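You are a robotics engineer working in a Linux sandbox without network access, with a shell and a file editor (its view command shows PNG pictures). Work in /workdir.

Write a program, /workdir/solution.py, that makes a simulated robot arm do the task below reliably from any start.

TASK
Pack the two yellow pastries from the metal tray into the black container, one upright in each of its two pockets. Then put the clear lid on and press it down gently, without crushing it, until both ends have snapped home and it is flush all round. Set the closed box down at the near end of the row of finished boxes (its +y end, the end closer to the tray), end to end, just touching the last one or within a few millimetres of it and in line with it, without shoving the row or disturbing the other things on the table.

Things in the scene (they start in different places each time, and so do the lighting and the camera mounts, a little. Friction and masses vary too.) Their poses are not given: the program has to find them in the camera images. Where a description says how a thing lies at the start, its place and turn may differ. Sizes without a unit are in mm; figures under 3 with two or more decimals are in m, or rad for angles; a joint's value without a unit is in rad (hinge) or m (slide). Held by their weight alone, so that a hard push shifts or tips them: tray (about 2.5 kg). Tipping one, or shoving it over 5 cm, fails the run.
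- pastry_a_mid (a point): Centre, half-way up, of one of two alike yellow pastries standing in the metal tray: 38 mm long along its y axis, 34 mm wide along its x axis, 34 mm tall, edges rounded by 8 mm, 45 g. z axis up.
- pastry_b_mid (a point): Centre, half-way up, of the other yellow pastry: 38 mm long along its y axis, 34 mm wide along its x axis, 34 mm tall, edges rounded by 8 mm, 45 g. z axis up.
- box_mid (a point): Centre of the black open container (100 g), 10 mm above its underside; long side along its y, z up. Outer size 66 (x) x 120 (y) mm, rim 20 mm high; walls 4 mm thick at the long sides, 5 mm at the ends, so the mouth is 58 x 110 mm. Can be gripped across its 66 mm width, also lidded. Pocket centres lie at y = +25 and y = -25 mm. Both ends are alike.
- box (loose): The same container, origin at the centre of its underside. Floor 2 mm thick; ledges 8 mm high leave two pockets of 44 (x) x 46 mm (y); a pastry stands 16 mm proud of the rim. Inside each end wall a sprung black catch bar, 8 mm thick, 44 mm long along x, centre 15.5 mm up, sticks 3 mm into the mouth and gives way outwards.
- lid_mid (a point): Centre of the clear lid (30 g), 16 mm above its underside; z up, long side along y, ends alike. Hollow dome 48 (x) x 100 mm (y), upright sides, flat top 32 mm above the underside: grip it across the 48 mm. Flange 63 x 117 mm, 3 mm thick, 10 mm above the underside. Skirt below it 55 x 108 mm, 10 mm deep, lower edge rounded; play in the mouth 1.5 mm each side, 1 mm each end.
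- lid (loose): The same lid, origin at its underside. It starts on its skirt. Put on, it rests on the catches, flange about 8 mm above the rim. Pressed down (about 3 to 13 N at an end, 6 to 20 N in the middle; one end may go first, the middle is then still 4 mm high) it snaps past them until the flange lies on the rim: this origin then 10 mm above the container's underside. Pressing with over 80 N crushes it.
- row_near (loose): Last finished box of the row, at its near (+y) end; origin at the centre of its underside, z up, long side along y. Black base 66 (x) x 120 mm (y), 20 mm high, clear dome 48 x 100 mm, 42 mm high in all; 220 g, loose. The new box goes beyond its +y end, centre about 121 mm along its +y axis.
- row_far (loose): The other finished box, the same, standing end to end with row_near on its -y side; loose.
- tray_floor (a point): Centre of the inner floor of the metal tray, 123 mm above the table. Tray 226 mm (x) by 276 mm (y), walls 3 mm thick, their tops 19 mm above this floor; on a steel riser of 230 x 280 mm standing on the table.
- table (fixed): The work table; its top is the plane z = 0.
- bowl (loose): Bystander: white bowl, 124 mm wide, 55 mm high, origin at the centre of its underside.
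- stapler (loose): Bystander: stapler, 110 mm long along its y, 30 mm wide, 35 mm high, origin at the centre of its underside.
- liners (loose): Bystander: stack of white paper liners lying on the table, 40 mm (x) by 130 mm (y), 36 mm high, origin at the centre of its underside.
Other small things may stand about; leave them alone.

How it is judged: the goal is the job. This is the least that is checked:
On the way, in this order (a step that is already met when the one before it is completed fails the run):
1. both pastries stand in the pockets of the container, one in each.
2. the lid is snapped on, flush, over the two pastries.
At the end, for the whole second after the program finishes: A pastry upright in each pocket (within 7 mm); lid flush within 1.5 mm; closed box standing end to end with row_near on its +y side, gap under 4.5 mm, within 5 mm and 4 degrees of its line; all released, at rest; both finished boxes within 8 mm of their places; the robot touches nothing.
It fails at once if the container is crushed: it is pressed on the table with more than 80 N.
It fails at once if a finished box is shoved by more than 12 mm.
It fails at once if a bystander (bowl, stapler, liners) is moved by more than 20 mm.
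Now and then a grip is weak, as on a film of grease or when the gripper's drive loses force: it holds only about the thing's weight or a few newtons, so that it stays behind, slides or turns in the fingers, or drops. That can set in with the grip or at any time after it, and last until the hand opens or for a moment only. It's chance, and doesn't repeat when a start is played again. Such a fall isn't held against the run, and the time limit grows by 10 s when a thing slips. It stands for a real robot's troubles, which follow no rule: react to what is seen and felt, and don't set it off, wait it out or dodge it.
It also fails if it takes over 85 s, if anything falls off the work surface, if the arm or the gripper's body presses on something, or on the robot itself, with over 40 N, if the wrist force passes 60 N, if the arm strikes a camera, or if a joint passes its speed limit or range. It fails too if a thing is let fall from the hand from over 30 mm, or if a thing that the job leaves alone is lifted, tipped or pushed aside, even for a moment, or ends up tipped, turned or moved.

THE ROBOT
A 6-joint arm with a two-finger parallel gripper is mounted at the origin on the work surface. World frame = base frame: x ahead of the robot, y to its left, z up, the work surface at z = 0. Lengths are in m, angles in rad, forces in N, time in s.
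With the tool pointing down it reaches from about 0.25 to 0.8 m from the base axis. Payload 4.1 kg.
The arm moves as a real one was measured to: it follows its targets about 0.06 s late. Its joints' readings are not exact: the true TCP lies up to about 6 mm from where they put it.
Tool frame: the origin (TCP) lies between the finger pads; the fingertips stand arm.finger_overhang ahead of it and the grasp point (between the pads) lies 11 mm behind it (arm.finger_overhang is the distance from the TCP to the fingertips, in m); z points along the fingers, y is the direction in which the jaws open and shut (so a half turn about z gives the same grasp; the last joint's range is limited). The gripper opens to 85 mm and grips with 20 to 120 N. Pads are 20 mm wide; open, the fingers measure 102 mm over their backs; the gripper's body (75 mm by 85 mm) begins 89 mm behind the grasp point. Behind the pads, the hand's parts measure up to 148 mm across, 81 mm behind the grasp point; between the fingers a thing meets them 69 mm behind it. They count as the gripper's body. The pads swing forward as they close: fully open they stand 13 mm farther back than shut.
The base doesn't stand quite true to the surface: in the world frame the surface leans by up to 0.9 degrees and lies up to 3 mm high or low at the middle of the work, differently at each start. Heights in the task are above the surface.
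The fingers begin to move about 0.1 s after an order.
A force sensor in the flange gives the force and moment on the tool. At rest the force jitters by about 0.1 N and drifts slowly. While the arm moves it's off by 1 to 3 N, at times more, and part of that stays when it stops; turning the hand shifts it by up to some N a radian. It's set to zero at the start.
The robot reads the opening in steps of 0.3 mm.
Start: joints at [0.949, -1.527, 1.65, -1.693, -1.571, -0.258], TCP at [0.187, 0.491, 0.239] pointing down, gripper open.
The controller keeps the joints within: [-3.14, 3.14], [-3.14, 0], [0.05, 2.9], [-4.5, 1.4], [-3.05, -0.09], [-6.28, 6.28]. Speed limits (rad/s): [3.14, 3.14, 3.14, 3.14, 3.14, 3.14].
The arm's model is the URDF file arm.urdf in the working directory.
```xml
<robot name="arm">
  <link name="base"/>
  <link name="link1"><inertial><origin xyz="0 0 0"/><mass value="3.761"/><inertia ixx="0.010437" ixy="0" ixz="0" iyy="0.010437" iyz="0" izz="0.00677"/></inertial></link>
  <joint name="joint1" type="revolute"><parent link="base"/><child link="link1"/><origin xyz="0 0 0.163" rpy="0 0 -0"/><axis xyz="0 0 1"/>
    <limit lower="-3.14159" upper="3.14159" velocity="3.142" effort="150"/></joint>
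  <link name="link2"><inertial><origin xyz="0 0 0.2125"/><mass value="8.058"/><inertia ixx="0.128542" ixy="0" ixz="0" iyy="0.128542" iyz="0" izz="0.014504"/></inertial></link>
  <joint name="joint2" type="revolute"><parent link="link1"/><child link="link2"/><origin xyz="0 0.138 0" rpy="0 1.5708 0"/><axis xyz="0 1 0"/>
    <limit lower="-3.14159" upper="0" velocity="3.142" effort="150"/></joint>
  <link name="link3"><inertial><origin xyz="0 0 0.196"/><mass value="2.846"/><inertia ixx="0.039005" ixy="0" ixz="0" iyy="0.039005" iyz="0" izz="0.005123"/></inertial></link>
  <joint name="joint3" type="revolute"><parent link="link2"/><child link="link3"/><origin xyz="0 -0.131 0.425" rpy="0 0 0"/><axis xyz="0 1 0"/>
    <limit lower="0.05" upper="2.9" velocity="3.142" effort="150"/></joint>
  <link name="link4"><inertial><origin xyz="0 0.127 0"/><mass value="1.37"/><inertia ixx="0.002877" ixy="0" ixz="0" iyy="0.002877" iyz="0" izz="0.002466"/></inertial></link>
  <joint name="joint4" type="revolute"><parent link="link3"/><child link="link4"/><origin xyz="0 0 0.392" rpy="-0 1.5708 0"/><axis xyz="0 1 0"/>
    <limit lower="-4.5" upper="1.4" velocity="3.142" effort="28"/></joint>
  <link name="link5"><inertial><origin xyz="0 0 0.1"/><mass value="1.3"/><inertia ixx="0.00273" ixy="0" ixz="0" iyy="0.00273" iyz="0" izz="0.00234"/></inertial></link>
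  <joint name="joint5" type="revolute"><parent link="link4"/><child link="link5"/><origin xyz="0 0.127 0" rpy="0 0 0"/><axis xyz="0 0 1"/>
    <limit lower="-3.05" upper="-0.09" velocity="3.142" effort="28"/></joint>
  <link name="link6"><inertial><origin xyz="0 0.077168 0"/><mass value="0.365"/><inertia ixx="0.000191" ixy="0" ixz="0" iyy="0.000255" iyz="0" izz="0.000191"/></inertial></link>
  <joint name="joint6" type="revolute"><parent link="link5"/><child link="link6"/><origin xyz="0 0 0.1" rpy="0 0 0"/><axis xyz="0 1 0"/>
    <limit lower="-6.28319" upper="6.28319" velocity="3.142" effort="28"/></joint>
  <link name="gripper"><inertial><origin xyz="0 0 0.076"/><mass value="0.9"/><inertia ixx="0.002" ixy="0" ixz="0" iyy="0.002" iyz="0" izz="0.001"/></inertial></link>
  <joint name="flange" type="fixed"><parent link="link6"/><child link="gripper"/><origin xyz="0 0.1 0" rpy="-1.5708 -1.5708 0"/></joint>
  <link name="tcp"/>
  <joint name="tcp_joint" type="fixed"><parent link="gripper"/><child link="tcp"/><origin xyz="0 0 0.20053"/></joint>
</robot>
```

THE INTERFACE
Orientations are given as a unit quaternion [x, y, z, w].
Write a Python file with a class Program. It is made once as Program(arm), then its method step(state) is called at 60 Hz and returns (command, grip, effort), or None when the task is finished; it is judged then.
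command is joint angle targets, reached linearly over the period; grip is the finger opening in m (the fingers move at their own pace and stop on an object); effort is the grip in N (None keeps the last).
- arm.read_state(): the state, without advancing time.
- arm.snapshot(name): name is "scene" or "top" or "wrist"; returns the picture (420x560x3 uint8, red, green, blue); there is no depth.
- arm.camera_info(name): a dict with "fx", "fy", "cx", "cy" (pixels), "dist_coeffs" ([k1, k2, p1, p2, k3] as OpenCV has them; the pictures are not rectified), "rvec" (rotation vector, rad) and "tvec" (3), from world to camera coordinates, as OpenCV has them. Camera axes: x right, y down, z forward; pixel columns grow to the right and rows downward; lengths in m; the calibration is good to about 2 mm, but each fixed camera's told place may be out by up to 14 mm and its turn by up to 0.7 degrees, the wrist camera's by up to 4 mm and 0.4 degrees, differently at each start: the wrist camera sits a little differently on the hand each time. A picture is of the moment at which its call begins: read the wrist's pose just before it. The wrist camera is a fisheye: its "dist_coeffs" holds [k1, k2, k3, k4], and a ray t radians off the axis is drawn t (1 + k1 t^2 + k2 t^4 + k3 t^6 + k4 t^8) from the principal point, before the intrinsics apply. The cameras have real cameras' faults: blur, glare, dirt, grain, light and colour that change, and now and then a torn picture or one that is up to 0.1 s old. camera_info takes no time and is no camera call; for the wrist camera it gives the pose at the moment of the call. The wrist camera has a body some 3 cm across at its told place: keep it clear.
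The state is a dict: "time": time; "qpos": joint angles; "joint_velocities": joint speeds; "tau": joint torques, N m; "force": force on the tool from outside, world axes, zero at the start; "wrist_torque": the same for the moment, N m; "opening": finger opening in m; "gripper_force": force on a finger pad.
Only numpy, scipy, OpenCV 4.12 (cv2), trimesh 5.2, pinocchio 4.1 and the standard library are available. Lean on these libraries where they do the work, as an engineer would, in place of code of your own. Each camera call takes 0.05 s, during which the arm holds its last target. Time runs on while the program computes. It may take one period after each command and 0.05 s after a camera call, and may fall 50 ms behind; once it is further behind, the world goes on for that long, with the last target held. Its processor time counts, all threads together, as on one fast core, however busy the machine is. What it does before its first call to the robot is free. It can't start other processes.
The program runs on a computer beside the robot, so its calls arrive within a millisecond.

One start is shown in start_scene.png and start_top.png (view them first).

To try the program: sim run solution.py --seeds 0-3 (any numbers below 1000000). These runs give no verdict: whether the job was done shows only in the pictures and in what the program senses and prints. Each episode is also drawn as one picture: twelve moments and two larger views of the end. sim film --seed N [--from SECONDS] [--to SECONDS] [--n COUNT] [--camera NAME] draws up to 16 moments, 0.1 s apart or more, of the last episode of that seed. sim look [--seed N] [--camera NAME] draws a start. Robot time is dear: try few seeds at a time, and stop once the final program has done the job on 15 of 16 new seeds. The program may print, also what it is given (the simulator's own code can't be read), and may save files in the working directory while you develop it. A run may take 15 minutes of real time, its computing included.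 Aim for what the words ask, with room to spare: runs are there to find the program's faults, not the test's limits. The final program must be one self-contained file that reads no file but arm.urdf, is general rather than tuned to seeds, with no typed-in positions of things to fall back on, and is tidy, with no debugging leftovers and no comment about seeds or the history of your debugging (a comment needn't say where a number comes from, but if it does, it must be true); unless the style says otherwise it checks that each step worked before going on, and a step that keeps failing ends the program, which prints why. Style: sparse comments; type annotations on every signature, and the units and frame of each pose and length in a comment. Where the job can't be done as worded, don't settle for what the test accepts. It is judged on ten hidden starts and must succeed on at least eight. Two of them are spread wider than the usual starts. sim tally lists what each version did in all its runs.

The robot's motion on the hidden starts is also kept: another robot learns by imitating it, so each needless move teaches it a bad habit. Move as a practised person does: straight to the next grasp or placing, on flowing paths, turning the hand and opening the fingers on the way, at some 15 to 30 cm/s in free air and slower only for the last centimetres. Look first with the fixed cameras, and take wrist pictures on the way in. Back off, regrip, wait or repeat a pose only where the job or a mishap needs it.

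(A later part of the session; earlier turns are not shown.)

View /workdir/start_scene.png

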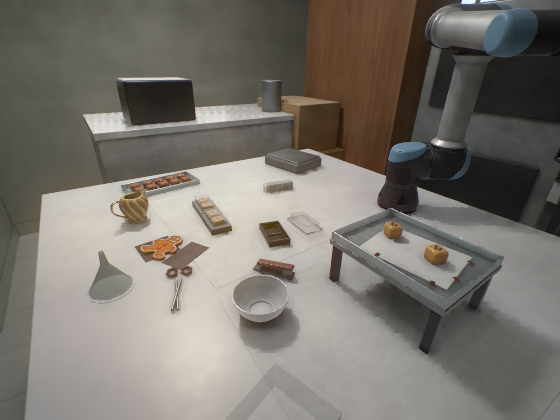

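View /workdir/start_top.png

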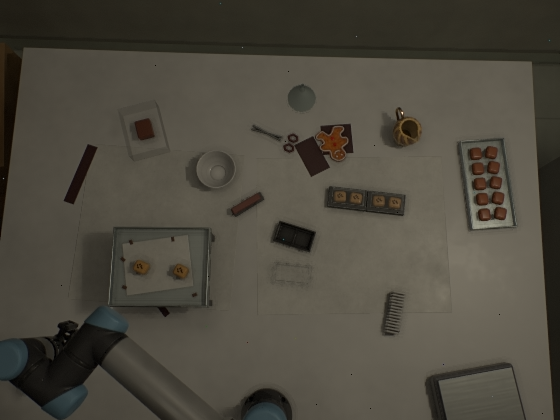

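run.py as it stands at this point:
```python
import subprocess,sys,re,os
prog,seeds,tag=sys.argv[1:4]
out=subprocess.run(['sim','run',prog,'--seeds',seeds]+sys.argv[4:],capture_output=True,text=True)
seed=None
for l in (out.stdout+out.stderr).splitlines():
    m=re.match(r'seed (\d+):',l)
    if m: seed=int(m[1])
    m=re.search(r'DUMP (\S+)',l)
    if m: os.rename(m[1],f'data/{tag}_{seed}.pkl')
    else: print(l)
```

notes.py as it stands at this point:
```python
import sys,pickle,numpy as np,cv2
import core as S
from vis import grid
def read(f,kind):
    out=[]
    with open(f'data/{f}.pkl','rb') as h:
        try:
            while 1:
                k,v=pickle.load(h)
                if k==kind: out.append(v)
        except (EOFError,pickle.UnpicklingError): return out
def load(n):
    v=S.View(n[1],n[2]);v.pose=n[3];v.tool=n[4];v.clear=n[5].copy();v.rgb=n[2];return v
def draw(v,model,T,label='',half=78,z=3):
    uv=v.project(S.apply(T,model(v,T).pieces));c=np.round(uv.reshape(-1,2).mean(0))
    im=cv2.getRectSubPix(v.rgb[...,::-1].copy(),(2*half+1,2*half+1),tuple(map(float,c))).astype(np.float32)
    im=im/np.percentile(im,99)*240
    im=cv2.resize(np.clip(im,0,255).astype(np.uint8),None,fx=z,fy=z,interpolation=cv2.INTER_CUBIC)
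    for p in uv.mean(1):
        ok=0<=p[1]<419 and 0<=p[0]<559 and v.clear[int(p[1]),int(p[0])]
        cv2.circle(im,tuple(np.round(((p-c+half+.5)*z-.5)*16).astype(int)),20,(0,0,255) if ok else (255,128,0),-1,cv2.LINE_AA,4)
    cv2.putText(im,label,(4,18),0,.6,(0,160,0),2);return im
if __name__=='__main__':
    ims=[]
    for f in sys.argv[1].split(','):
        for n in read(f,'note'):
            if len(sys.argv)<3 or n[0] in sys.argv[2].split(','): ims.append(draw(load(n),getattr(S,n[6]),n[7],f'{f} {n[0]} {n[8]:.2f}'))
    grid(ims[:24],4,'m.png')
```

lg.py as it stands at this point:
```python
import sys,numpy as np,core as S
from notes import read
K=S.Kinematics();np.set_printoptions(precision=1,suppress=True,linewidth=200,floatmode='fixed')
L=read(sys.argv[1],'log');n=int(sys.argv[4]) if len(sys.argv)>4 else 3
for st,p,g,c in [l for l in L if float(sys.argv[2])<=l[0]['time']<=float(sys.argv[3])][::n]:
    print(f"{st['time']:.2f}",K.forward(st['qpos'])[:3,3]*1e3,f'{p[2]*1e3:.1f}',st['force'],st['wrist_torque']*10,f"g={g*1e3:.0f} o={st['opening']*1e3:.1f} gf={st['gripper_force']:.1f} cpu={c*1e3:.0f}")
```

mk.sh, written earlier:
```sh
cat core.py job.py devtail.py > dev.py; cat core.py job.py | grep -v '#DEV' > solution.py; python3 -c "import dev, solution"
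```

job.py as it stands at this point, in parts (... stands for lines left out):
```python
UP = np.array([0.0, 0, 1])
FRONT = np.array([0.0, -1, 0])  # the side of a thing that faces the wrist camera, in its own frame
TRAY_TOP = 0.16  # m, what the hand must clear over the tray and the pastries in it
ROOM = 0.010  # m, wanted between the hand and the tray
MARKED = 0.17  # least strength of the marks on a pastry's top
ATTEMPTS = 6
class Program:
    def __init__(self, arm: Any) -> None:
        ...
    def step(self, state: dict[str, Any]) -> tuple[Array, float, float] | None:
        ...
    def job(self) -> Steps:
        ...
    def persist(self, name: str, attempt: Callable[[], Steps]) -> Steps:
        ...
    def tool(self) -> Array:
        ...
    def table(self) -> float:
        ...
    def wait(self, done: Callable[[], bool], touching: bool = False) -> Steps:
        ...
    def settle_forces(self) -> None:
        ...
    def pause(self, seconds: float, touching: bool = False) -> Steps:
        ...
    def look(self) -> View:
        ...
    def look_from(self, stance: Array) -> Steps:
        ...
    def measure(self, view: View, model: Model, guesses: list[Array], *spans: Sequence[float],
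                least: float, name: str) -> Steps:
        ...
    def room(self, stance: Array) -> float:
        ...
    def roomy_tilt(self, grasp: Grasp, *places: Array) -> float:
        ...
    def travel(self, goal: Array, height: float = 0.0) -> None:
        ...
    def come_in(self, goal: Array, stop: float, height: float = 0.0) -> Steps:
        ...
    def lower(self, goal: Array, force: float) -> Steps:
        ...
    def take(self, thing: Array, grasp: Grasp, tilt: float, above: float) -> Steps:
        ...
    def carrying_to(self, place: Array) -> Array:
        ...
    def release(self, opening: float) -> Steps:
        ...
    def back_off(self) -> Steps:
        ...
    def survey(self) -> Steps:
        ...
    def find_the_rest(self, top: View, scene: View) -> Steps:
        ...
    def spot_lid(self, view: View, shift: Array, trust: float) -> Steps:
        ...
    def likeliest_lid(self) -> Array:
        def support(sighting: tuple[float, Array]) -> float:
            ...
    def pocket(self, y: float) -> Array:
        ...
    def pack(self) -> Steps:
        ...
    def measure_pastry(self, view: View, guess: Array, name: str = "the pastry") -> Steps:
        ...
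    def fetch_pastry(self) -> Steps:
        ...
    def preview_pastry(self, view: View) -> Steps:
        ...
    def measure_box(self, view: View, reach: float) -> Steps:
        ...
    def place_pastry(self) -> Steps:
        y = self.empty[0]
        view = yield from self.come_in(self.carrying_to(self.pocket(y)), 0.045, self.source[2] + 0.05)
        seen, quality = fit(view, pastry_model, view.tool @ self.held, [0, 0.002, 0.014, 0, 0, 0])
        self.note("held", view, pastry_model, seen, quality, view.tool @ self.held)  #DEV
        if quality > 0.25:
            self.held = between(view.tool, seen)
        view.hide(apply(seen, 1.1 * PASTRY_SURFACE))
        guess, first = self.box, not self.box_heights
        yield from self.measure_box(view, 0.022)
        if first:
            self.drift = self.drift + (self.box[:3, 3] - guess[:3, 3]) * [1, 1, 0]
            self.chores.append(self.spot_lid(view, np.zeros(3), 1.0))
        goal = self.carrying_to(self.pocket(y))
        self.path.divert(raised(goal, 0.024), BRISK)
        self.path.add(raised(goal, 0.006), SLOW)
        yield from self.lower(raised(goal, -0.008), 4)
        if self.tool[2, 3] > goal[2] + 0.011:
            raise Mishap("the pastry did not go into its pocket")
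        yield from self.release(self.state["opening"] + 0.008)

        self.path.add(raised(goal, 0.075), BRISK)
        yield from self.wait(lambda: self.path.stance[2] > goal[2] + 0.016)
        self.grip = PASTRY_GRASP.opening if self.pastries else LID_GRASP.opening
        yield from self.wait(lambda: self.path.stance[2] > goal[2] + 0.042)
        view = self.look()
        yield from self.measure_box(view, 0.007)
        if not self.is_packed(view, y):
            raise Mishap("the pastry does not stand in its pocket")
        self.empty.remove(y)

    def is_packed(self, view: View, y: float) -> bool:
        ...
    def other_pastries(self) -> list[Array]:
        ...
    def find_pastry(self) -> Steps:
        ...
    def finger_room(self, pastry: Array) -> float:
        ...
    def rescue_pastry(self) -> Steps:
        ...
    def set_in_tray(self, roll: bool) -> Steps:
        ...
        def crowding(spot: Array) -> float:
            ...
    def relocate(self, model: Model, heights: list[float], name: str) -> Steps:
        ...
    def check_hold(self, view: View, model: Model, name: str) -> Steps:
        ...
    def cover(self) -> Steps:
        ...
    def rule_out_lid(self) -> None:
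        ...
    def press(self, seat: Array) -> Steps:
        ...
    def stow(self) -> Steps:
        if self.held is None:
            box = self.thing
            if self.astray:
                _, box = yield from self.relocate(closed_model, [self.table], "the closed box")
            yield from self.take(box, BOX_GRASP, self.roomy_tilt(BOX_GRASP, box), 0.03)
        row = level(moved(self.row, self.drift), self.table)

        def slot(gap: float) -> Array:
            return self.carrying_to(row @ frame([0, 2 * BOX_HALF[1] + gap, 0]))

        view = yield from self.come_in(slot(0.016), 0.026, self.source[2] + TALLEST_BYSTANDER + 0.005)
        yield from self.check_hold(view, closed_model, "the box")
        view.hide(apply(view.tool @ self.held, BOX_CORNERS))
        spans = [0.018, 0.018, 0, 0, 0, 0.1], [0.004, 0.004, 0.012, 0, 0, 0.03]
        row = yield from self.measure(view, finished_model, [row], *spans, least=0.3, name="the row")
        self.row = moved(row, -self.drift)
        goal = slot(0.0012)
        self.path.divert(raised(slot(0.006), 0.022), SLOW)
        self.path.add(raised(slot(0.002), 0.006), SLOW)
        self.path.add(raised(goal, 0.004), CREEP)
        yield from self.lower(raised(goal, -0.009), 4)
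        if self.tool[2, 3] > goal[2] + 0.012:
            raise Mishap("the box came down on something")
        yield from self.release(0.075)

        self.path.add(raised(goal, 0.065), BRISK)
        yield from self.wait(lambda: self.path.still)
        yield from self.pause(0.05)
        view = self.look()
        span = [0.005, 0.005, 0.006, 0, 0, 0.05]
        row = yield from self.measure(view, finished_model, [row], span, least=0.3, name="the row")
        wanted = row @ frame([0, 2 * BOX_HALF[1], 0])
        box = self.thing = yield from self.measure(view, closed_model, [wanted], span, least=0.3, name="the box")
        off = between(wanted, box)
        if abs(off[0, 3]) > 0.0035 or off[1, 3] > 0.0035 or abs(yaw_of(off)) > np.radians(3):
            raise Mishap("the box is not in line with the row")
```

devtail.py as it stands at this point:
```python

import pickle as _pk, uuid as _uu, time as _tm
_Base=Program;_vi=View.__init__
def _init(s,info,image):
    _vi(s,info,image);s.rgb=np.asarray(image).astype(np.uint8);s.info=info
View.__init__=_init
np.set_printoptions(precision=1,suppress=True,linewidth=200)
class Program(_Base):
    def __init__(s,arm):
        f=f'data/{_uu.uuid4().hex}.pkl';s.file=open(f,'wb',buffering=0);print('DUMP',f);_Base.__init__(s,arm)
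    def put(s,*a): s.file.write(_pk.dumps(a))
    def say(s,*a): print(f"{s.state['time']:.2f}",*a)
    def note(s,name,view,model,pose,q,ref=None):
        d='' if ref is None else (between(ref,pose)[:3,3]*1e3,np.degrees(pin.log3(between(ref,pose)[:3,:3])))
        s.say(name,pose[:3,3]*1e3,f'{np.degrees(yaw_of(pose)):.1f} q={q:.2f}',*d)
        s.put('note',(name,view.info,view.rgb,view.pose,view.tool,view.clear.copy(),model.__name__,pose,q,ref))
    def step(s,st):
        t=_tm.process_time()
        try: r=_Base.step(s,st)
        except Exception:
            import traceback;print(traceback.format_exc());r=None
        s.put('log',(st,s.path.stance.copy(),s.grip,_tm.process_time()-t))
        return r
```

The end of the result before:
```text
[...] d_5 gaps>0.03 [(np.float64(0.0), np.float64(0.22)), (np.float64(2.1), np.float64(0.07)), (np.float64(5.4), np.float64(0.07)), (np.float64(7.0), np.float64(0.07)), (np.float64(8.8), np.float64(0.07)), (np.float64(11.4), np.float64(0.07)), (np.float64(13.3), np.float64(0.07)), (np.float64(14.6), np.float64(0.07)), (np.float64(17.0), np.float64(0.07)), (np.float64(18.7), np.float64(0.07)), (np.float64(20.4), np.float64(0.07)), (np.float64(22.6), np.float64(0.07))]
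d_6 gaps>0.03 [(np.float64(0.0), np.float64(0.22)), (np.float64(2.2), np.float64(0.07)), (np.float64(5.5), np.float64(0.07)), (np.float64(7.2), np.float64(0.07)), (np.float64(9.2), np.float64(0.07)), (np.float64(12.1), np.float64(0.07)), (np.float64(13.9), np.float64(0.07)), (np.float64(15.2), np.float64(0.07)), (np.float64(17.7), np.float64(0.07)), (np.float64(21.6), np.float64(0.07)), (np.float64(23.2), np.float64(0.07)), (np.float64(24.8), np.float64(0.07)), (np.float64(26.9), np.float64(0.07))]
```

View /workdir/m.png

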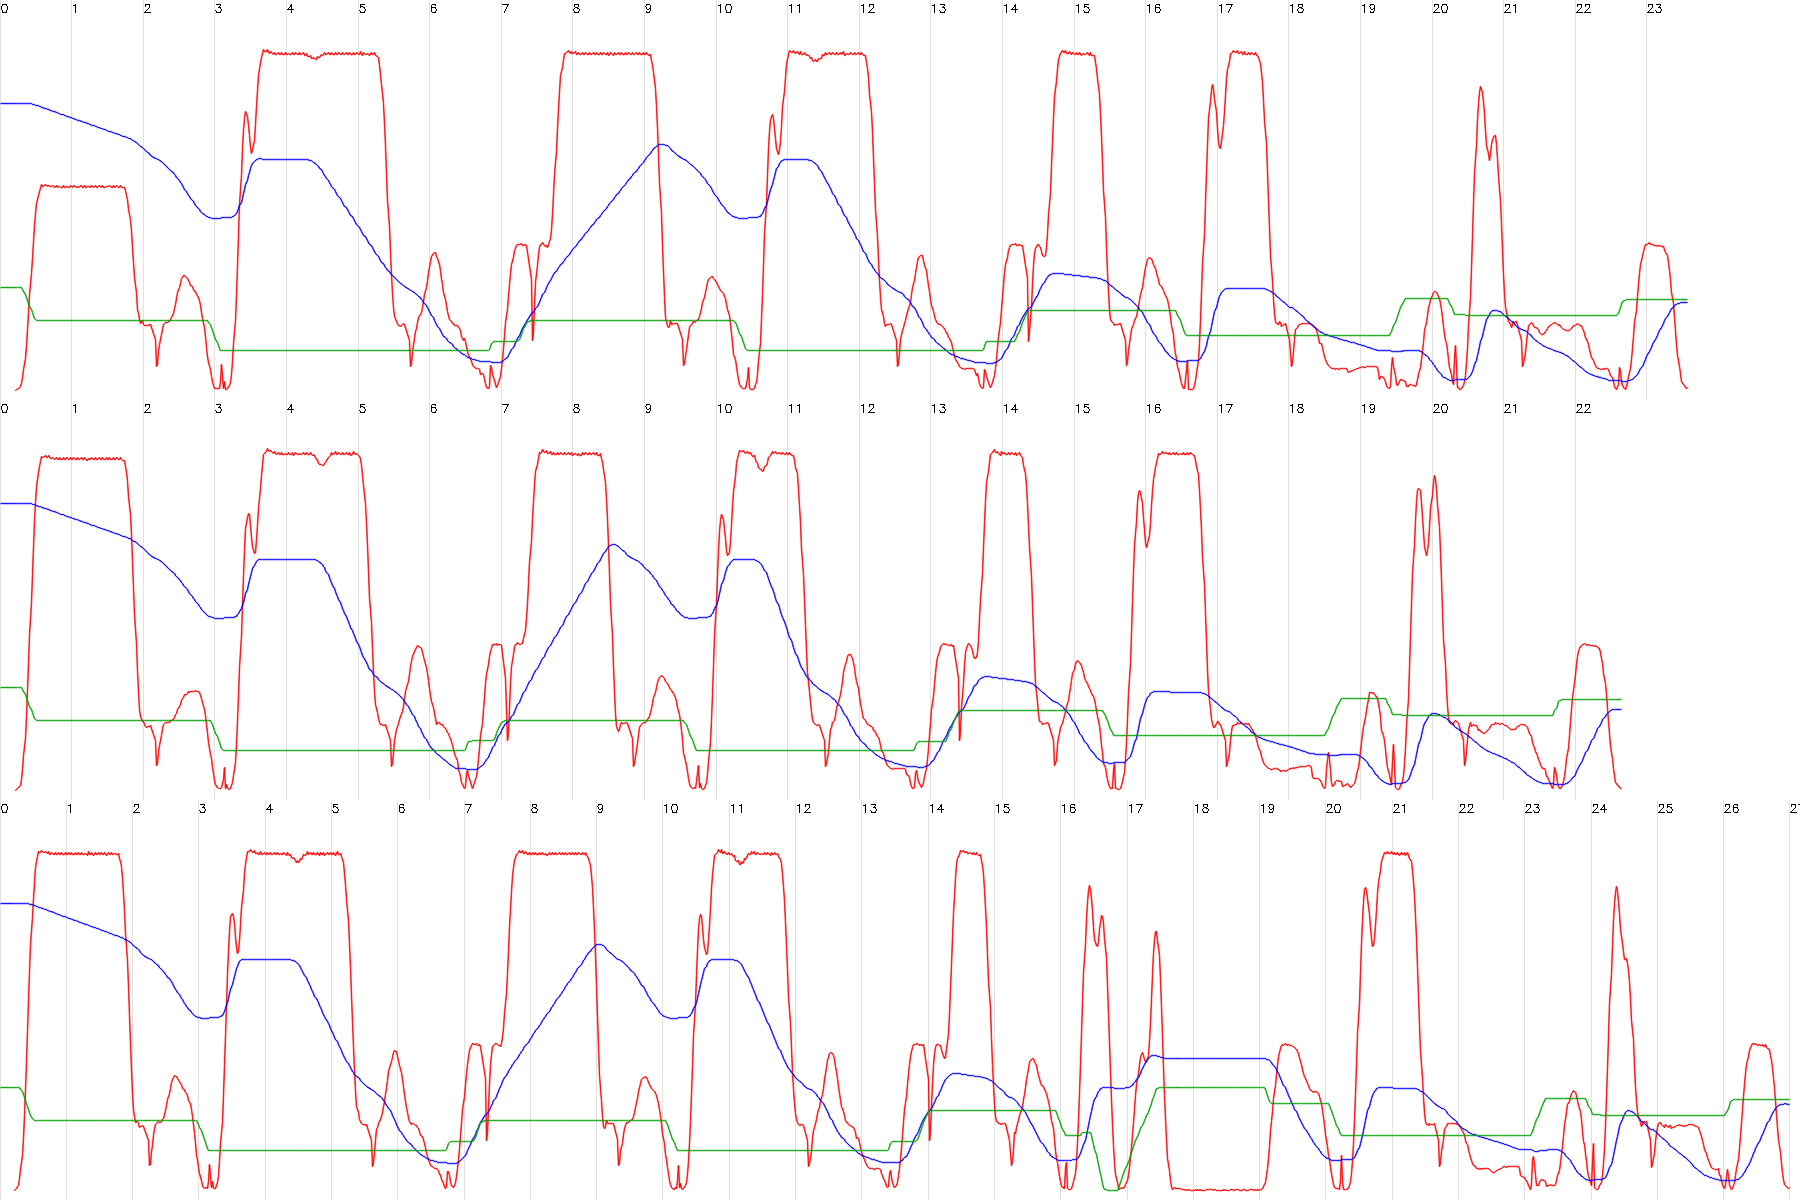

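```bash
cd /workdir; python3 - <<'E'
s=open('job.py').read()
s=s.replace("[0, 0.002, 0.014, 0, 0, 0])","[0, 0, 0.014, 0, 0, 0])").replace('''        if quality > 0.25:
            self.held''','''        if quality > 0.25 and seen[2, 3] < (view.tool @ self.held)[2, 3]:
            self.held''')
s=s.replace("self.path.divert(raised(slot(0.006), 0.022), SLOW)","self.path.divert(raised(slot(0.006), 0.022), 1.5 * SLOW)")
open('job.py','w').write(s)
s=open('devtail.py').read()
s=s.replace("        s.put('log'","""        if r is not None: r=s.drop(st,r)
        s.put('log'""")
s+='''    grips=0;was=False;t0=0;until=0;plan=eval(open('drop.txt').read())
    def drop(s,st,r):
        now=s.held is not None
        if now and not s.was: s.grips+=1;s.t0=st['time']
        s.was=now
        if now and s.grips in s.plan and st['time']>s.t0+s.plan[s.grips]:
            s.plan.pop(s.grips);s.until=st['time']+.2;s.wide=st['opening']+.005;s.say('TEST DROP at',s.tool[:3,3]*1e3)
        return (r[0],s.wide,r[2]) if st['time']<s.until else r
'''
open('devtail.py','w').write(s)
E
echo '{1:1.2}' > drop.txt; sh mk.sh; python3 run.py dev.py 8-10 x | grep -v -e 'lid?' -e 'rows' -e boxes
```

```text
seed 8: ran (48.42 s)
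  peaks (forces smoothed over 0.04 s; joint_speed as a share of its limit): {'wrist_N': 32.98, 'joint_speed': 1.0}
  printed:
    0.00 pads [185.9 489.1 239.6] 68.9 q=0.63 [-1.7 -0.3 -0.4] [ 0.  -0.   0.3]
    0.00 spots [(0.43, array([461., 341.])), (0.41, array([512., 233.]))]
    2.27 the pastry [454.7 353.1 140. ] -10.9 q=0.53 [-1.1 -2.7  0. ] [  0.   -0.  -25.9]
    2.27 take tilt=0.0 aside=0.0 room=0.000
    3.12 grip 32.5 25.9
    3.52 other [510.6 244.2 140. ] 88.0 q=0.38 [ 4.9 -1.   0. ] [ 0.  0. 88.]
    4.33 TEST DROP at [498.2 127.4 188.8]
    While packing a pastry: it slipped in the fingers.
    5.90 fallen? [(0.13, array([602.6, 104.4,  20. ])), (0.0, array([734.6, -93.6,  20. ])), (0.0, array([695.6,  71.4,  20. ]))]
    6.90 the container [516.4  57.8  -1.8] 5.5 q=0.55 [ 1.7 -7.3 -1.8] [0.  0.  5.5]
    6.90 packed 0.02 [521.8  28.9  17.2] 2.4 q=0.06 [ 2.6 -4.3  0. ] [ 0.  -0.  -3.1]
    6.90 packed 0.14 [512.6  82.1  17.2] 8.8 q=0.01 [-1.4 -0.4  0. ] [0.  0.  3.3]
    7.02 the pastry [597.7 107.3  17. ] 12.6 q=0.36 [-4.   4.1  0. ] [ 0.  -0.  -2.4]
    7.02 tumbled False False
    7.13 take tilt=0.0 aside=0.0 room=0.027
    8.13 grip 32.5 26.9
    11.43 lower 0.2 12.5
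    12.65 the pastry [476.1 371.3 140. ] 12.1 q=0.36 [-0.   0.2  0. ] [  0.   -0.  -15.5]
    13.95 side 0.01 [475.4 373.1 140. ] 102.1 q=0.00
    15.28 side 0.04 [475.5 374.6 140. ] 12.4 q=0.00
    16.62 side 0.34 [473.7 373.6 140. ] -79.2 q=0.00
    16.62 tumbled True True
    16.82 take tilt=0.0 aside=0.0 room=0.000
    17.82 grip 32.5 27.1
    21.68 lower 0.1 18.2
    24.55 the pastry [477.5 371.8 140. ] -50.5 q=0.57 [0.6 1.3 0. ] [  0.   -0.  -13.5]
    24.55 take tilt=0.0 aside=0.0 room=0.000
    26.20 grip 36.3 26.9
    28.20 held [518.7  32.8  72.5] 5.5 q=0.33 [-0.   0.  -8.8] [ 0. -0. -0.]
    28.28 the container [516.3  58.2  -3. ] 5.0 q=0.52 [-0.   0.4 -1.2] [ 0.  -0.  -0.5]
    29.62 lower 0.0 2.4
    30.40 the container [516.   58.3  -4.1] 5.4 q=0.49 [-0.3  0.1 -1.7] [0.  0.  0.3]
    30.40 packed 0.55 [519.1  32.3  14.9] 3.9 q=0.17 [ 0.6 -1.2  0. ] [ 0.  -0.  -1.5]
    While packing a pastry: the pastry does not stand in its pocket.
    31.18 fallen? [(0.16, array([518.5,  30.3,  17. ])), (0.0, array([587.5,  69.3,  17. ])), (0.0, array([731.5, -98.7,  17. ]))]
    31.93 the container [516.1  58.1  -2.8] 5.4 q=0.53 [ 0.  -0.2  0.2] [0. 0. 0.]
    31.93 packed 0.61 [518.6  32.   16.2] 13.5 q=0.20 [ 0.  -1.2  0. ] [0.  0.  8.1]
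    33.48 the pastry [509. 243. 140.] -8.0 q=0.38 [ 2.7 -2.9  0. ] [  0.  -0. -23.]
    33.48 take tilt=0.0 aside=0.0 room=0.000
    34.32 grip 32.3 26.2
    35.77 held [513.7  83.   71.9] 5.4 q=0.45 [-0.  0. -8.] [ 0. -0. -0.]
    35.85 the container [516.   58.   -3.6] 5.3 q=0.53 [-0.1 -0.1 -0.7] [ 0. -0. -0.]
    36.73 lower 0.0 10.5
    37.45 the container [516.1  58.   -3.8] 5.1 q=0.52 [ 0.2 -0.  -0.8] [ 0.  -0.  -0.2]
    37.45 packed 0.53 [512.5  83.1  15.2] 5.8 q=0.33 [-1.4  0.3  0. ] [0.  0.  0.6]
    38.87 the lid [ 430.1 -129.6    0.2] 13.5 q=0.36 [ 4.3 -5.7  3.5] [ 0.  -0.  -1.5]
    38.87 take tilt=0.0 aside=0.0 room=0.264
    39.72 grip 45.5 39.8
    41.17 hold [515.9  59.2  42.4] 5.2 q=0.72 [-0.2  1.1 -3.9] [0. 0. 0.]
    42.43 lower 8.0 11.8
    42.78 the lid [516.9  57.6  -3. ] 5.1 q=0.52 [ 0.8 -0.4 -0.7] [-0.3 -0.  -0. ]
    42.78 take tilt=0.0 aside=0.0 room=0.076
    43.52 grip 62.7 51.3
    44.97 hold [ 573.3 -136.    41.1] -20.1 q=0.57 [-0.1  0.2 -0.3] [ 0. -0. -0.]
    45.03 the row [ 538.8 -264.2   -3.4] -19.9 q=0.61 [11.1  3.8 -0.1] [0.  0.  0.1]
    46.03 lower 0.0 9.3
    47.10 the row [ 538.7 -264.    -3.3] -19.7 q=0.66 [-0.2  0.2  0.1] [0.  0.  0.2]
    47.12 the box [ 580.  -150.1   -3.3] -19.9 q=0.56 [0.4 1.2 0. ] [ 0.  -0.  -0.2]
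seed 9: stopped at 14.02 s: the force at the wrist passed 60 N (14.02 s)
  peaks (forces smoothed over 0.04 s; joint_speed as a share of its limit): {'wrist_N': 63.57, 'joint_speed': 0.61}
  printed:
    0.00 pads [189.2 489.3 239.7] 69.2 q=0.54 [-0.4  2.7 -0.5] [ 0.  -0.  -0.1]
    0.00 spots [(0.42, array([572., 221.])), (0.38, array([536., 320.]))]
    2.27 the pastry [515.5 322.8 140. ] 53.6 q=0.26 [ 2.2 -5.4  0. ] [ 0.   0.  38.6]
    2.27 take tilt=0.0 aside=0.0 room=0.000
    3.47 grip 37.1 24.9
    3.52 other [557.3 222.9 140. ] -71.8 q=0.28 [ 5.8 -1.   0. ] [  0.   -0.  -71.8]
    4.68 TEST DROP at [493.9  92.5 191.9]
    While packing a pastry: it slipped in the fingers.
    6.38 fallen? [(0.16, array([568. ,  10.1,  20. ])), (0.0, array([ 721. , -112.9,   20. ])), (0.0, array([682. ,  61.1,  20. ]))]
    7.42 the pastry [568.2   8.5  17. ] -63.1 q=0.35 [-0.2 -1.6  0. ] [  0.   -0.  -78.1]
    7.42 tumbled False False
    7.67 take tilt=0.0 aside=0.0 room=0.066
    While packing a pastry: the hand knocked against something.
    9.30 fallen? [(0.13, array([565.2,   8.5,  20. ])), (0.0, array([751.2, 155.5,  20. ]))]
    10.22 the pastry [568.2   8.2  17. ] -63.8 q=0.37 [ 2.8 -1.   0. ] [  0.   -0.  -78.8]
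    10.22 tumbled False False
    10.47 take tilt=0.0 aside=0.0 room=0.067
    While packing a pastry: the hand knocked against something.
    12.10 fallen? [(0.12, array([565.2,  11.2,  20. ])), (0.0, array([439.2,  95.2,  20. ]))]
    13.02 the pastry [568.2   8.3  17. ] -62.3 q=0.36 [ 2.1 -3.6  0. ] [  0.   -0.  -77.3]
    13.02 tumbled False False
    13.28 take tilt=0.0 aside=0.0 room=0.066
    13.98 grip 60.0 31.2
    While packing a pastry: the fingers closed to 60 mm.
seed 10: ran (37.47 s)
  peaks (forces smoothed over 0.04 s; joint_speed as a share of its limit): {'wrist_N': 23.92, 'joint_speed': 1.0}
  printed:
    0.00 pads [184.2 488.4 236.7] 69.3 q=0.66 [-3.  -1.6  2.5] [ 0.  -0.  -0.1]
    0.00 spots [(0.43, array([446., 476.])), (0.39, array([452., 347.]))]
    2.27 the pastry [442.2 477.3 140. ] -8.8 q=0.56 [-0.4  1.5  0. ] [  0.   -0.  -23.8]
    2.27 take tilt=0.0 aside=0.0 room=0.000
    3.10 grip 32.5 25.7
    3.52 other [448.6 346.6 140. ] 22.0 q=0.45 [ 0.3 -1.8  0. ] [ 0.  0. 22.]
    4.32 TEST DROP at [470.  247.7 191.8]
    While packing a pastry: it slipped in the fingers.
    6.02 fallen? [(0.16, array([407.8, 150.7,  20. ])), (0.0, array([719.8, -98.3,  20. ])), (0.0, array([608.8, 240.7,  20. ]))]
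    7.00 the pastry [406.3 153.4  17. ] 42.8 q=0.43 [-0.7  3.   0. ] [ 0.   0.  27.8]
    7.00 tumbled False False
    7.40 take tilt=0.0 aside=0.0 room=0.065
    8.40 grip 32.5 26.1
    12.05 lower 3.9 6.6
    13.32 the pastry [444.5 482.7 140. ] 42.9 q=0.51 [0.9 0.2 0. ] [  0.   -0.  -14.9]
    14.60 side 0.23 [444.5 483.2 140. ] 137.0 q=0.00
    14.60 tumbled True True
    14.80 take tilt=0.0 aside=0.0 room=0.000
    15.77 grip 36.9 25.2
    17.50 lower 0.1 22.6
    20.33 the pastry [435.9 472.2 140. ] -132.8 q=0.57 [ -2.9 -12.4   0. ] [   0.     0.  -105.1]
    20.33 take tilt=0.0 aside=0.0 room=0.000
    21.45 grip 36.6 26.2
    23.95 held [503.6 -31.5  84.5] 10.0 q=0.50 [-0.   0.   1.6] [0. 0. 0.]
    24.03 the container [502.7 -11.2   0.1] 8.6 q=0.56 [ 2.6 -4.9  0.1] [ 0.  -0.  -1.4]
    25.28 lower 0.2 5.3
    26.05 the container [508.   -0.7   1.1] 8.2 q=0.32 [6.8 9.6 1. ] [ 0.  -0.  -0.3]
    26.05 packed 0.55 [510.  -21.8  20.1] 10.1 q=0.25 [-1.   3.8  0. ] [0.  0.  1.8]
    28.17 the pastry [451.5 350.8 140. ] 2.2 q=0.17 [4.9 1.6 0. ] [  0.   -0.  -34.8]
    28.17 take tilt=0.0 aside=0.0 room=0.000
    While packing a pastry: the hand knocked against something.
    29.12 fallen? [(0.07, array([442.5, 386.8, 140. ])), (0.0, array([400.5, 482.8, 140. ])), (0.0, array([574.5, 260.8,  20.6]))]
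    29.97 the pastry [443.1 399.1 140. ] -45.7 q=0.09 [ 3.8 11.7  0. ] [  0.   -0.  -60.7]
    While packing a pastry: cannot make out the pastry.
    30.72 fallen? [(0.13, array([451.5, 344.8, 140. ])), (0.06, array([442.5, 422.8, 140. ])), (0.0, array([586.5, 152.8,  20.6])), (0.0, array([679.5, 146.8,  20.6]))]
    31.53 the pastry [452.2 358.5 140. ] -40.3 q=0.07 [ 4.3 13.1  0. ] [  0.   -0.  -55.3]
    While packing a pastry: cannot make out the pastry.
    32.28 fallen? [(0.06, array([451.5, 380.8, 140. ])), (0.0, array([445.5, 482.8, 140. ])), (0.0, array([625.5, 425.8,  20.6])), (0.0, array([421.5, 272.8,  20.6]))]
    33.07 the pastry [451.2 394.7 140. ] -42.9 q=0.14 [ 3.4 13.5  0. ] [  0.   -0.  -57.9]
    While packing a pastry: cannot make out the pastry.
    33.82 fallen? [(0.12, array([448.5, 338.8, 140. ])), (0.06, array([451.5, 416.8, 140. ])), (0.0, array([580.5, 146.8,  20.6])), (0.0, array([643.5, 317.8,  20.6]))]
    34.63 the pastry [450.7 343.7 140. ] 69.2 q=0.11 [3.4 4.2 0. ] [ 0.   0.  54.2]
    While packing a pastry: cannot make out the pastry.
    35.38 fallen? [(0.06, array([448.5, 374.8, 140. ])), (0.0, array([448.5, 476.8, 140. ])), (0.0, array([586.5, 266.8,  20.6])), (0.0, array([541.5, 152.8,  20.6])), (0.0, array([352.5, 152.8,  20.6]))]
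    36.17 the pastry [448.2 388.7 140. ] -42.4 q=0.13 [ 3.3 13.6  0. ] [  0.   -0.  -57.4]
    While packing a pastry: cannot make out the pastry.
    Stopped: packing a pastry keeps failing: cannot make out the pastry.
seed 8 drawn, picture: /workdir/pics/film_37_8.png
seed 9 drawn, picture: /workdir/pics/film_37_9.png
seed 10 drawn, picture: /workdir/pics/film_37_10.png
3 run
```

```bash
cd /workdir; sim film --seed 10 --from 15.5 --to 29 --n 16 --camera scene; python3 notes.py x_9,x_10,x_8 "the pastry,other"; python3 - <<'E'
import numpy as np
from notes import read
np.set_printoptions(precision=2,suppress=True,linewidth=200)
for f in ('x_8','x_10'):
    for st,p,g,c in read(f,'log')[::4]:
        if np.abs(st['joint_velocities']).max()>2.4: print(f,round(st['time'],2),st['joint_velocities'],st['qpos'],p)
E
python3 lg.py x_9 13.6 14.1 1
```

View /workdir/m.png

```text
picture: /workdir/pics/part_0_10.png
x_8 20.22 [-0.25 -0.94  1.88 -2.66  0.49 -0.28] [ 0.41 -1.44  1.75 -2.08 -1.52 -0.24] [0.48 0.37 0.19 0.66 0.34]
x_8 20.28 [-0.29 -0.81  1.92 -2.93  0.57 -0.13] [ 0.39 -1.5   1.88 -2.27 -1.48 -0.25] [0.48 0.37 0.19 0.66 0.46]
x_8 20.35 [-0.32 -0.56  1.83 -3.09  0.63 -0.06] [ 0.37 -1.55  2.01 -2.47 -1.44 -0.26] [0.48 0.37 0.18 0.66 0.59]
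x_8 20.42 [-0.35 -0.23  1.71 -3.14  0.68  0.01] [ 0.35 -1.57  2.13 -2.68 -1.4  -0.26] [0.48 0.37 0.18 0.66 0.72]
x_8 20.48 [-0.37  0.18  1.56 -3.14  0.71  0.11] [ 0.33 -1.57  2.23 -2.89 -1.35 -0.26] [0.48 0.37 0.18 0.66 0.84]
x_8 20.55 [-0.36  0.66  1.31 -3.14  0.69  0.21] [ 0.3  -1.55  2.33 -3.1  -1.31 -0.25] [0.48 0.37 0.18 0.66 0.95]
x_8 20.62 [-0.28  0.92  0.86 -3.14  0.52  0.24] [ 0.28 -1.49  2.4  -3.31 -1.27 -0.23] [0.48 0.37 0.18 0.66 1.02]
x_8 20.68 [-0.14  0.7   0.39 -3.05  0.27  0.15] [ 0.27 -1.44  2.45 -3.52 -1.24 -0.22] [0.48 0.37 0.17 0.66 1.04]
x_8 22.55 [ 1.24  0.01 -0.8   1.48 -2.41  1.76] [ 0.47 -1.48  2.36 -3.4  -1.63  0.04] [0.48 0.37 0.19 0.27 0.92]
x_8 22.82 [ 0.42  0.26 -1.16  2.5  -0.98  2.34] [ 0.69 -1.44  2.09 -2.85 -2.09  0.6 ] [ 0.48  0.37  0.2  -0.21  0.76]
x_8 22.88 [ 0.26  0.3  -1.22  2.58 -0.62  2.39] [ 0.71 -1.42  2.01 -2.68 -2.15  0.76] [ 0.48  0.37  0.2  -0.33  0.72]
x_8 22.95 [ 0.12  0.35 -1.26  2.56 -0.29  2.38] [ 0.72 -1.4   1.92 -2.51 -2.18  0.92] [ 0.48  0.37  0.2  -0.45  0.68]
x_8 23.02 [ 0.    0.4  -1.27  2.44 -0.02  2.3 ] [ 0.73 -1.37  1.84 -2.34 -2.19  1.08] [ 0.48  0.37  0.2  -0.57  0.64]
x_10 16.25 [-0.19 -0.96  1.9  -2.58  0.41 -0.14] [ 0.6  -1.3   1.57 -2.01 -1.53 -0.22] [0.44 0.48 0.19 0.83 0.3 ]
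x_10 16.32 [-0.23 -0.85  2.04 -2.99  0.49 -0.1 ] [ 0.59 -1.36  1.7  -2.2  -1.5  -0.23] [0.44 0.48 0.19 0.83 0.43]
x_10 16.38 [-0.25 -0.61  1.92 -3.13  0.54 -0.04] [ 0.57 -1.41  1.84 -2.4  -1.47 -0.23] [0.44 0.48 0.19 0.83 0.55]
x_10 16.45 [-0.27 -0.31  1.77 -3.14  0.58  0.02] [ 0.55 -1.44  1.96 -2.61 -1.43 -0.23] [0.44 0.48 0.18 0.83 0.68]
x_10 16.52 [-0.28  0.05  1.6  -3.14  0.6   0.11] [ 0.54 -1.45  2.07 -2.82 -1.39 -0.23] [0.44 0.48 0.18 0.83 0.81]
x_10 16.58 [-0.28  0.47  1.35 -3.14  0.6   0.2 ] [ 0.52 -1.44  2.17 -3.03 -1.35 -0.22] [0.44 0.48 0.18 0.83 0.92]
x_10 16.65 [-0.23  0.77  0.94 -3.14  0.48  0.24] [ 0.5  -1.39  2.25 -3.24 -1.31 -0.2 ] [0.44 0.48 0.18 0.83 1.  ]
x_10 16.72 [-0.14  0.68  0.47 -3.14  0.28  0.18] [ 0.49 -1.34  2.3  -3.45 -1.29 -0.19] [0.44 0.48 0.17 0.83 1.04]
x_10 18.58 [ 0.42  0.25 -1.16  2.46 -1.04  2.28] [ 0.84 -1.33  1.97 -2.86 -2.08  0.56] [ 0.44  0.48  0.2  -0.02  0.77]
x_10 18.65 [ 0.27  0.3  -1.23  2.57 -0.69  2.36] [ 0.87 -1.31  1.89 -2.69 -2.13  0.72] [ 0.44  0.48  0.2  -0.14  0.73]
x_10 18.72 [ 0.14  0.35 -1.29  2.59 -0.37  2.37] [ 0.88 -1.29  1.8  -2.52 -2.17  0.88] [ 0.44  0.48  0.2  -0.26  0.68]
x_10 18.78 [ 0.03  0.41 -1.33  2.51 -0.08  2.32] [ 0.89 -1.27  1.72 -2.35 -2.18  1.03] [ 0.44  0.48  0.2  -0.38  0.64]
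13.60 [568.2   8.3  57.9] 50.4 [-5.7 -0.6  0.2] [ 0.2 -0.6  1.1] g=60 o=60.0 gf=0.0 cpu=0
13.62 [568.2   8.3  56.1] 48.8 [-6.1 -0.8 -0.5] [ 0.2 -0.5  1.2] g=60 o=60.0 gf=0.0 cpu=0
13.63 [568.2   8.3  54.3] 47.2 [-5.8 -1.0 -0.0] [ 0.2 -0.5  1.1] g=60 o=60.0 gf=0.0 cpu=0
13.65 [568.2   8.3  52.6] 45.7 [-5.4 -1.0 -0.5] [ 0.2 -0.4  1.1] g=60 o=60.0 gf=0.0 cpu=0
13.67 [568.2   8.3  50.8] 44.2 [-5.9 -0.9 -0.2] [ 0.2 -0.4  1.0] g=60 o=60.0 gf=0.0 cpu=0
13.68 [568.1   8.3  49.2] 42.8 [-5.8 -1.1 -0.3] [ 0.3 -0.4  1.1] g=60 o=60.0 gf=0.0 cpu=0
13.70 [568.1   8.3  47.6] 41.4 [-5.6 -0.6 -0.6] [ 0.2 -0.4  1.0] g=60 o=60.0 gf=0.0 cpu=0
13.72 [568.1   8.3  46.0] 40.0 [-5.8 -1.7 -0.1] [ 0.3 -0.4  1.1] g=60 o=60.0 gf=0.0 cpu=0
13.73 [568.1   8.3  44.5] 38.6 [-5.8 -1.3 -0.4] [ 0.1 -0.4  1.1] g=60 o=60.0 gf=0.0 cpu=0
13.75 [568.1   8.3  43.0] 37.2 [-5.9 -1.1 -0.6] [ 0.1 -0.5  1.1] g=60 o=60.0 gf=0.0 cpu=0
13.77 [568.1   8.3  41.6] 35.8 [-5.6 -1.2 -0.5] [ 0.2 -0.4  1.0] g=60 o=60.0 gf=0.0 cpu=0
13.78 [568.1   8.3  40.2] 34.5 [-6.2 -0.7  0.1] [ 0.3 -0.4  1.1] g=60 o=60.0 gf=0.0 cpu=0
13.80 [568.1   8.3  38.8] 33.1 [-5.9 -0.8  0.0] [ 0.3 -0.4  1.1] g=60 o=60.0 gf=0.0 cpu=0
13.82 [568.1   8.3  37.5] 31.7 [-6.2 -0.7 -0.2] [ 0.3 -0.4  1.1] g=60 o=60.0 gf=0.0 cpu=0
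13.83 [568.1   8.3  36.1] 30.4 [-5.6 -0.9  0.1] [ 0.3 -0.5  1.0] g=60 o=60.0 gf=0.0 cpu=0
13.85 [568.1   8.3  34.7] 29.0 [-5.6 -1.1 -0.4] [ 0.1 -0.5  1.0] g=60 o=60.0 gf=0.0 cpu=0
13.87 [568.2   8.3  33.4] 27.8 [-5.8 -0.5 -0.0] [ 0.0 -0.5  1.0] g=60 o=60.0 gf=0.0 cpu=0
13.88 [568.2   8.3  32.0] 26.5 [-5.9 -0.6  0.1] [ 0.1 -0.5  1.1] g=60 o=60.0 gf=0.0 cpu=0
13.90 [568.1   8.3  30.7] 25.4 [-6.1 -1.4 -0.5] [ 0.1 -0.5  1.1] g=60 o=60.0 gf=0.0 cpu=0
13.92 [568.1   8.3  29.3] 24.4 [-5.8 -2.1 -0.4] [ 0.1 -0.4  0.9] g=60 o=60.0 gf=0.0 cpu=0
13.93 [568.1   8.3  28.0] 23.4 [-8.4 -1.4  9.8] [ 3.9 -2.1  1.3] g=60 o=60.0 gf=6.8 cpu=0
13.95 [568.5   8.3  27.1] 22.7 [-16.2   3.2  39.9] [19.3 16.3  4.0] g=0 o=60.0 gf=20.3 cpu=1
13.97 [569.0   8.4  26.7] 22.0 [-25.6   4.8  54.7] [23.4 39.1  4.9] g=0 o=60.0 gf=28.9 cpu=0
13.98 [569.5   8.4  26.5] 21.5 [-24.7   3.5  60.7] [22.6 36.0  5.1] g=0 o=60.0 gf=31.2 cpu=0
14.00 [570.0   8.4  26.3] 21.0 [-27.9   4.7  67.3] [24.6 40.3  5.6] g=0 o=60.0 gf=34.8 cpu=0
14.02 [570.4   8.3  26.2] 20.7 [-29.8   5.0  72.6] [26.3 43.2  5.9] g=0 o=60.0 gf=37.5 cpu=1
```

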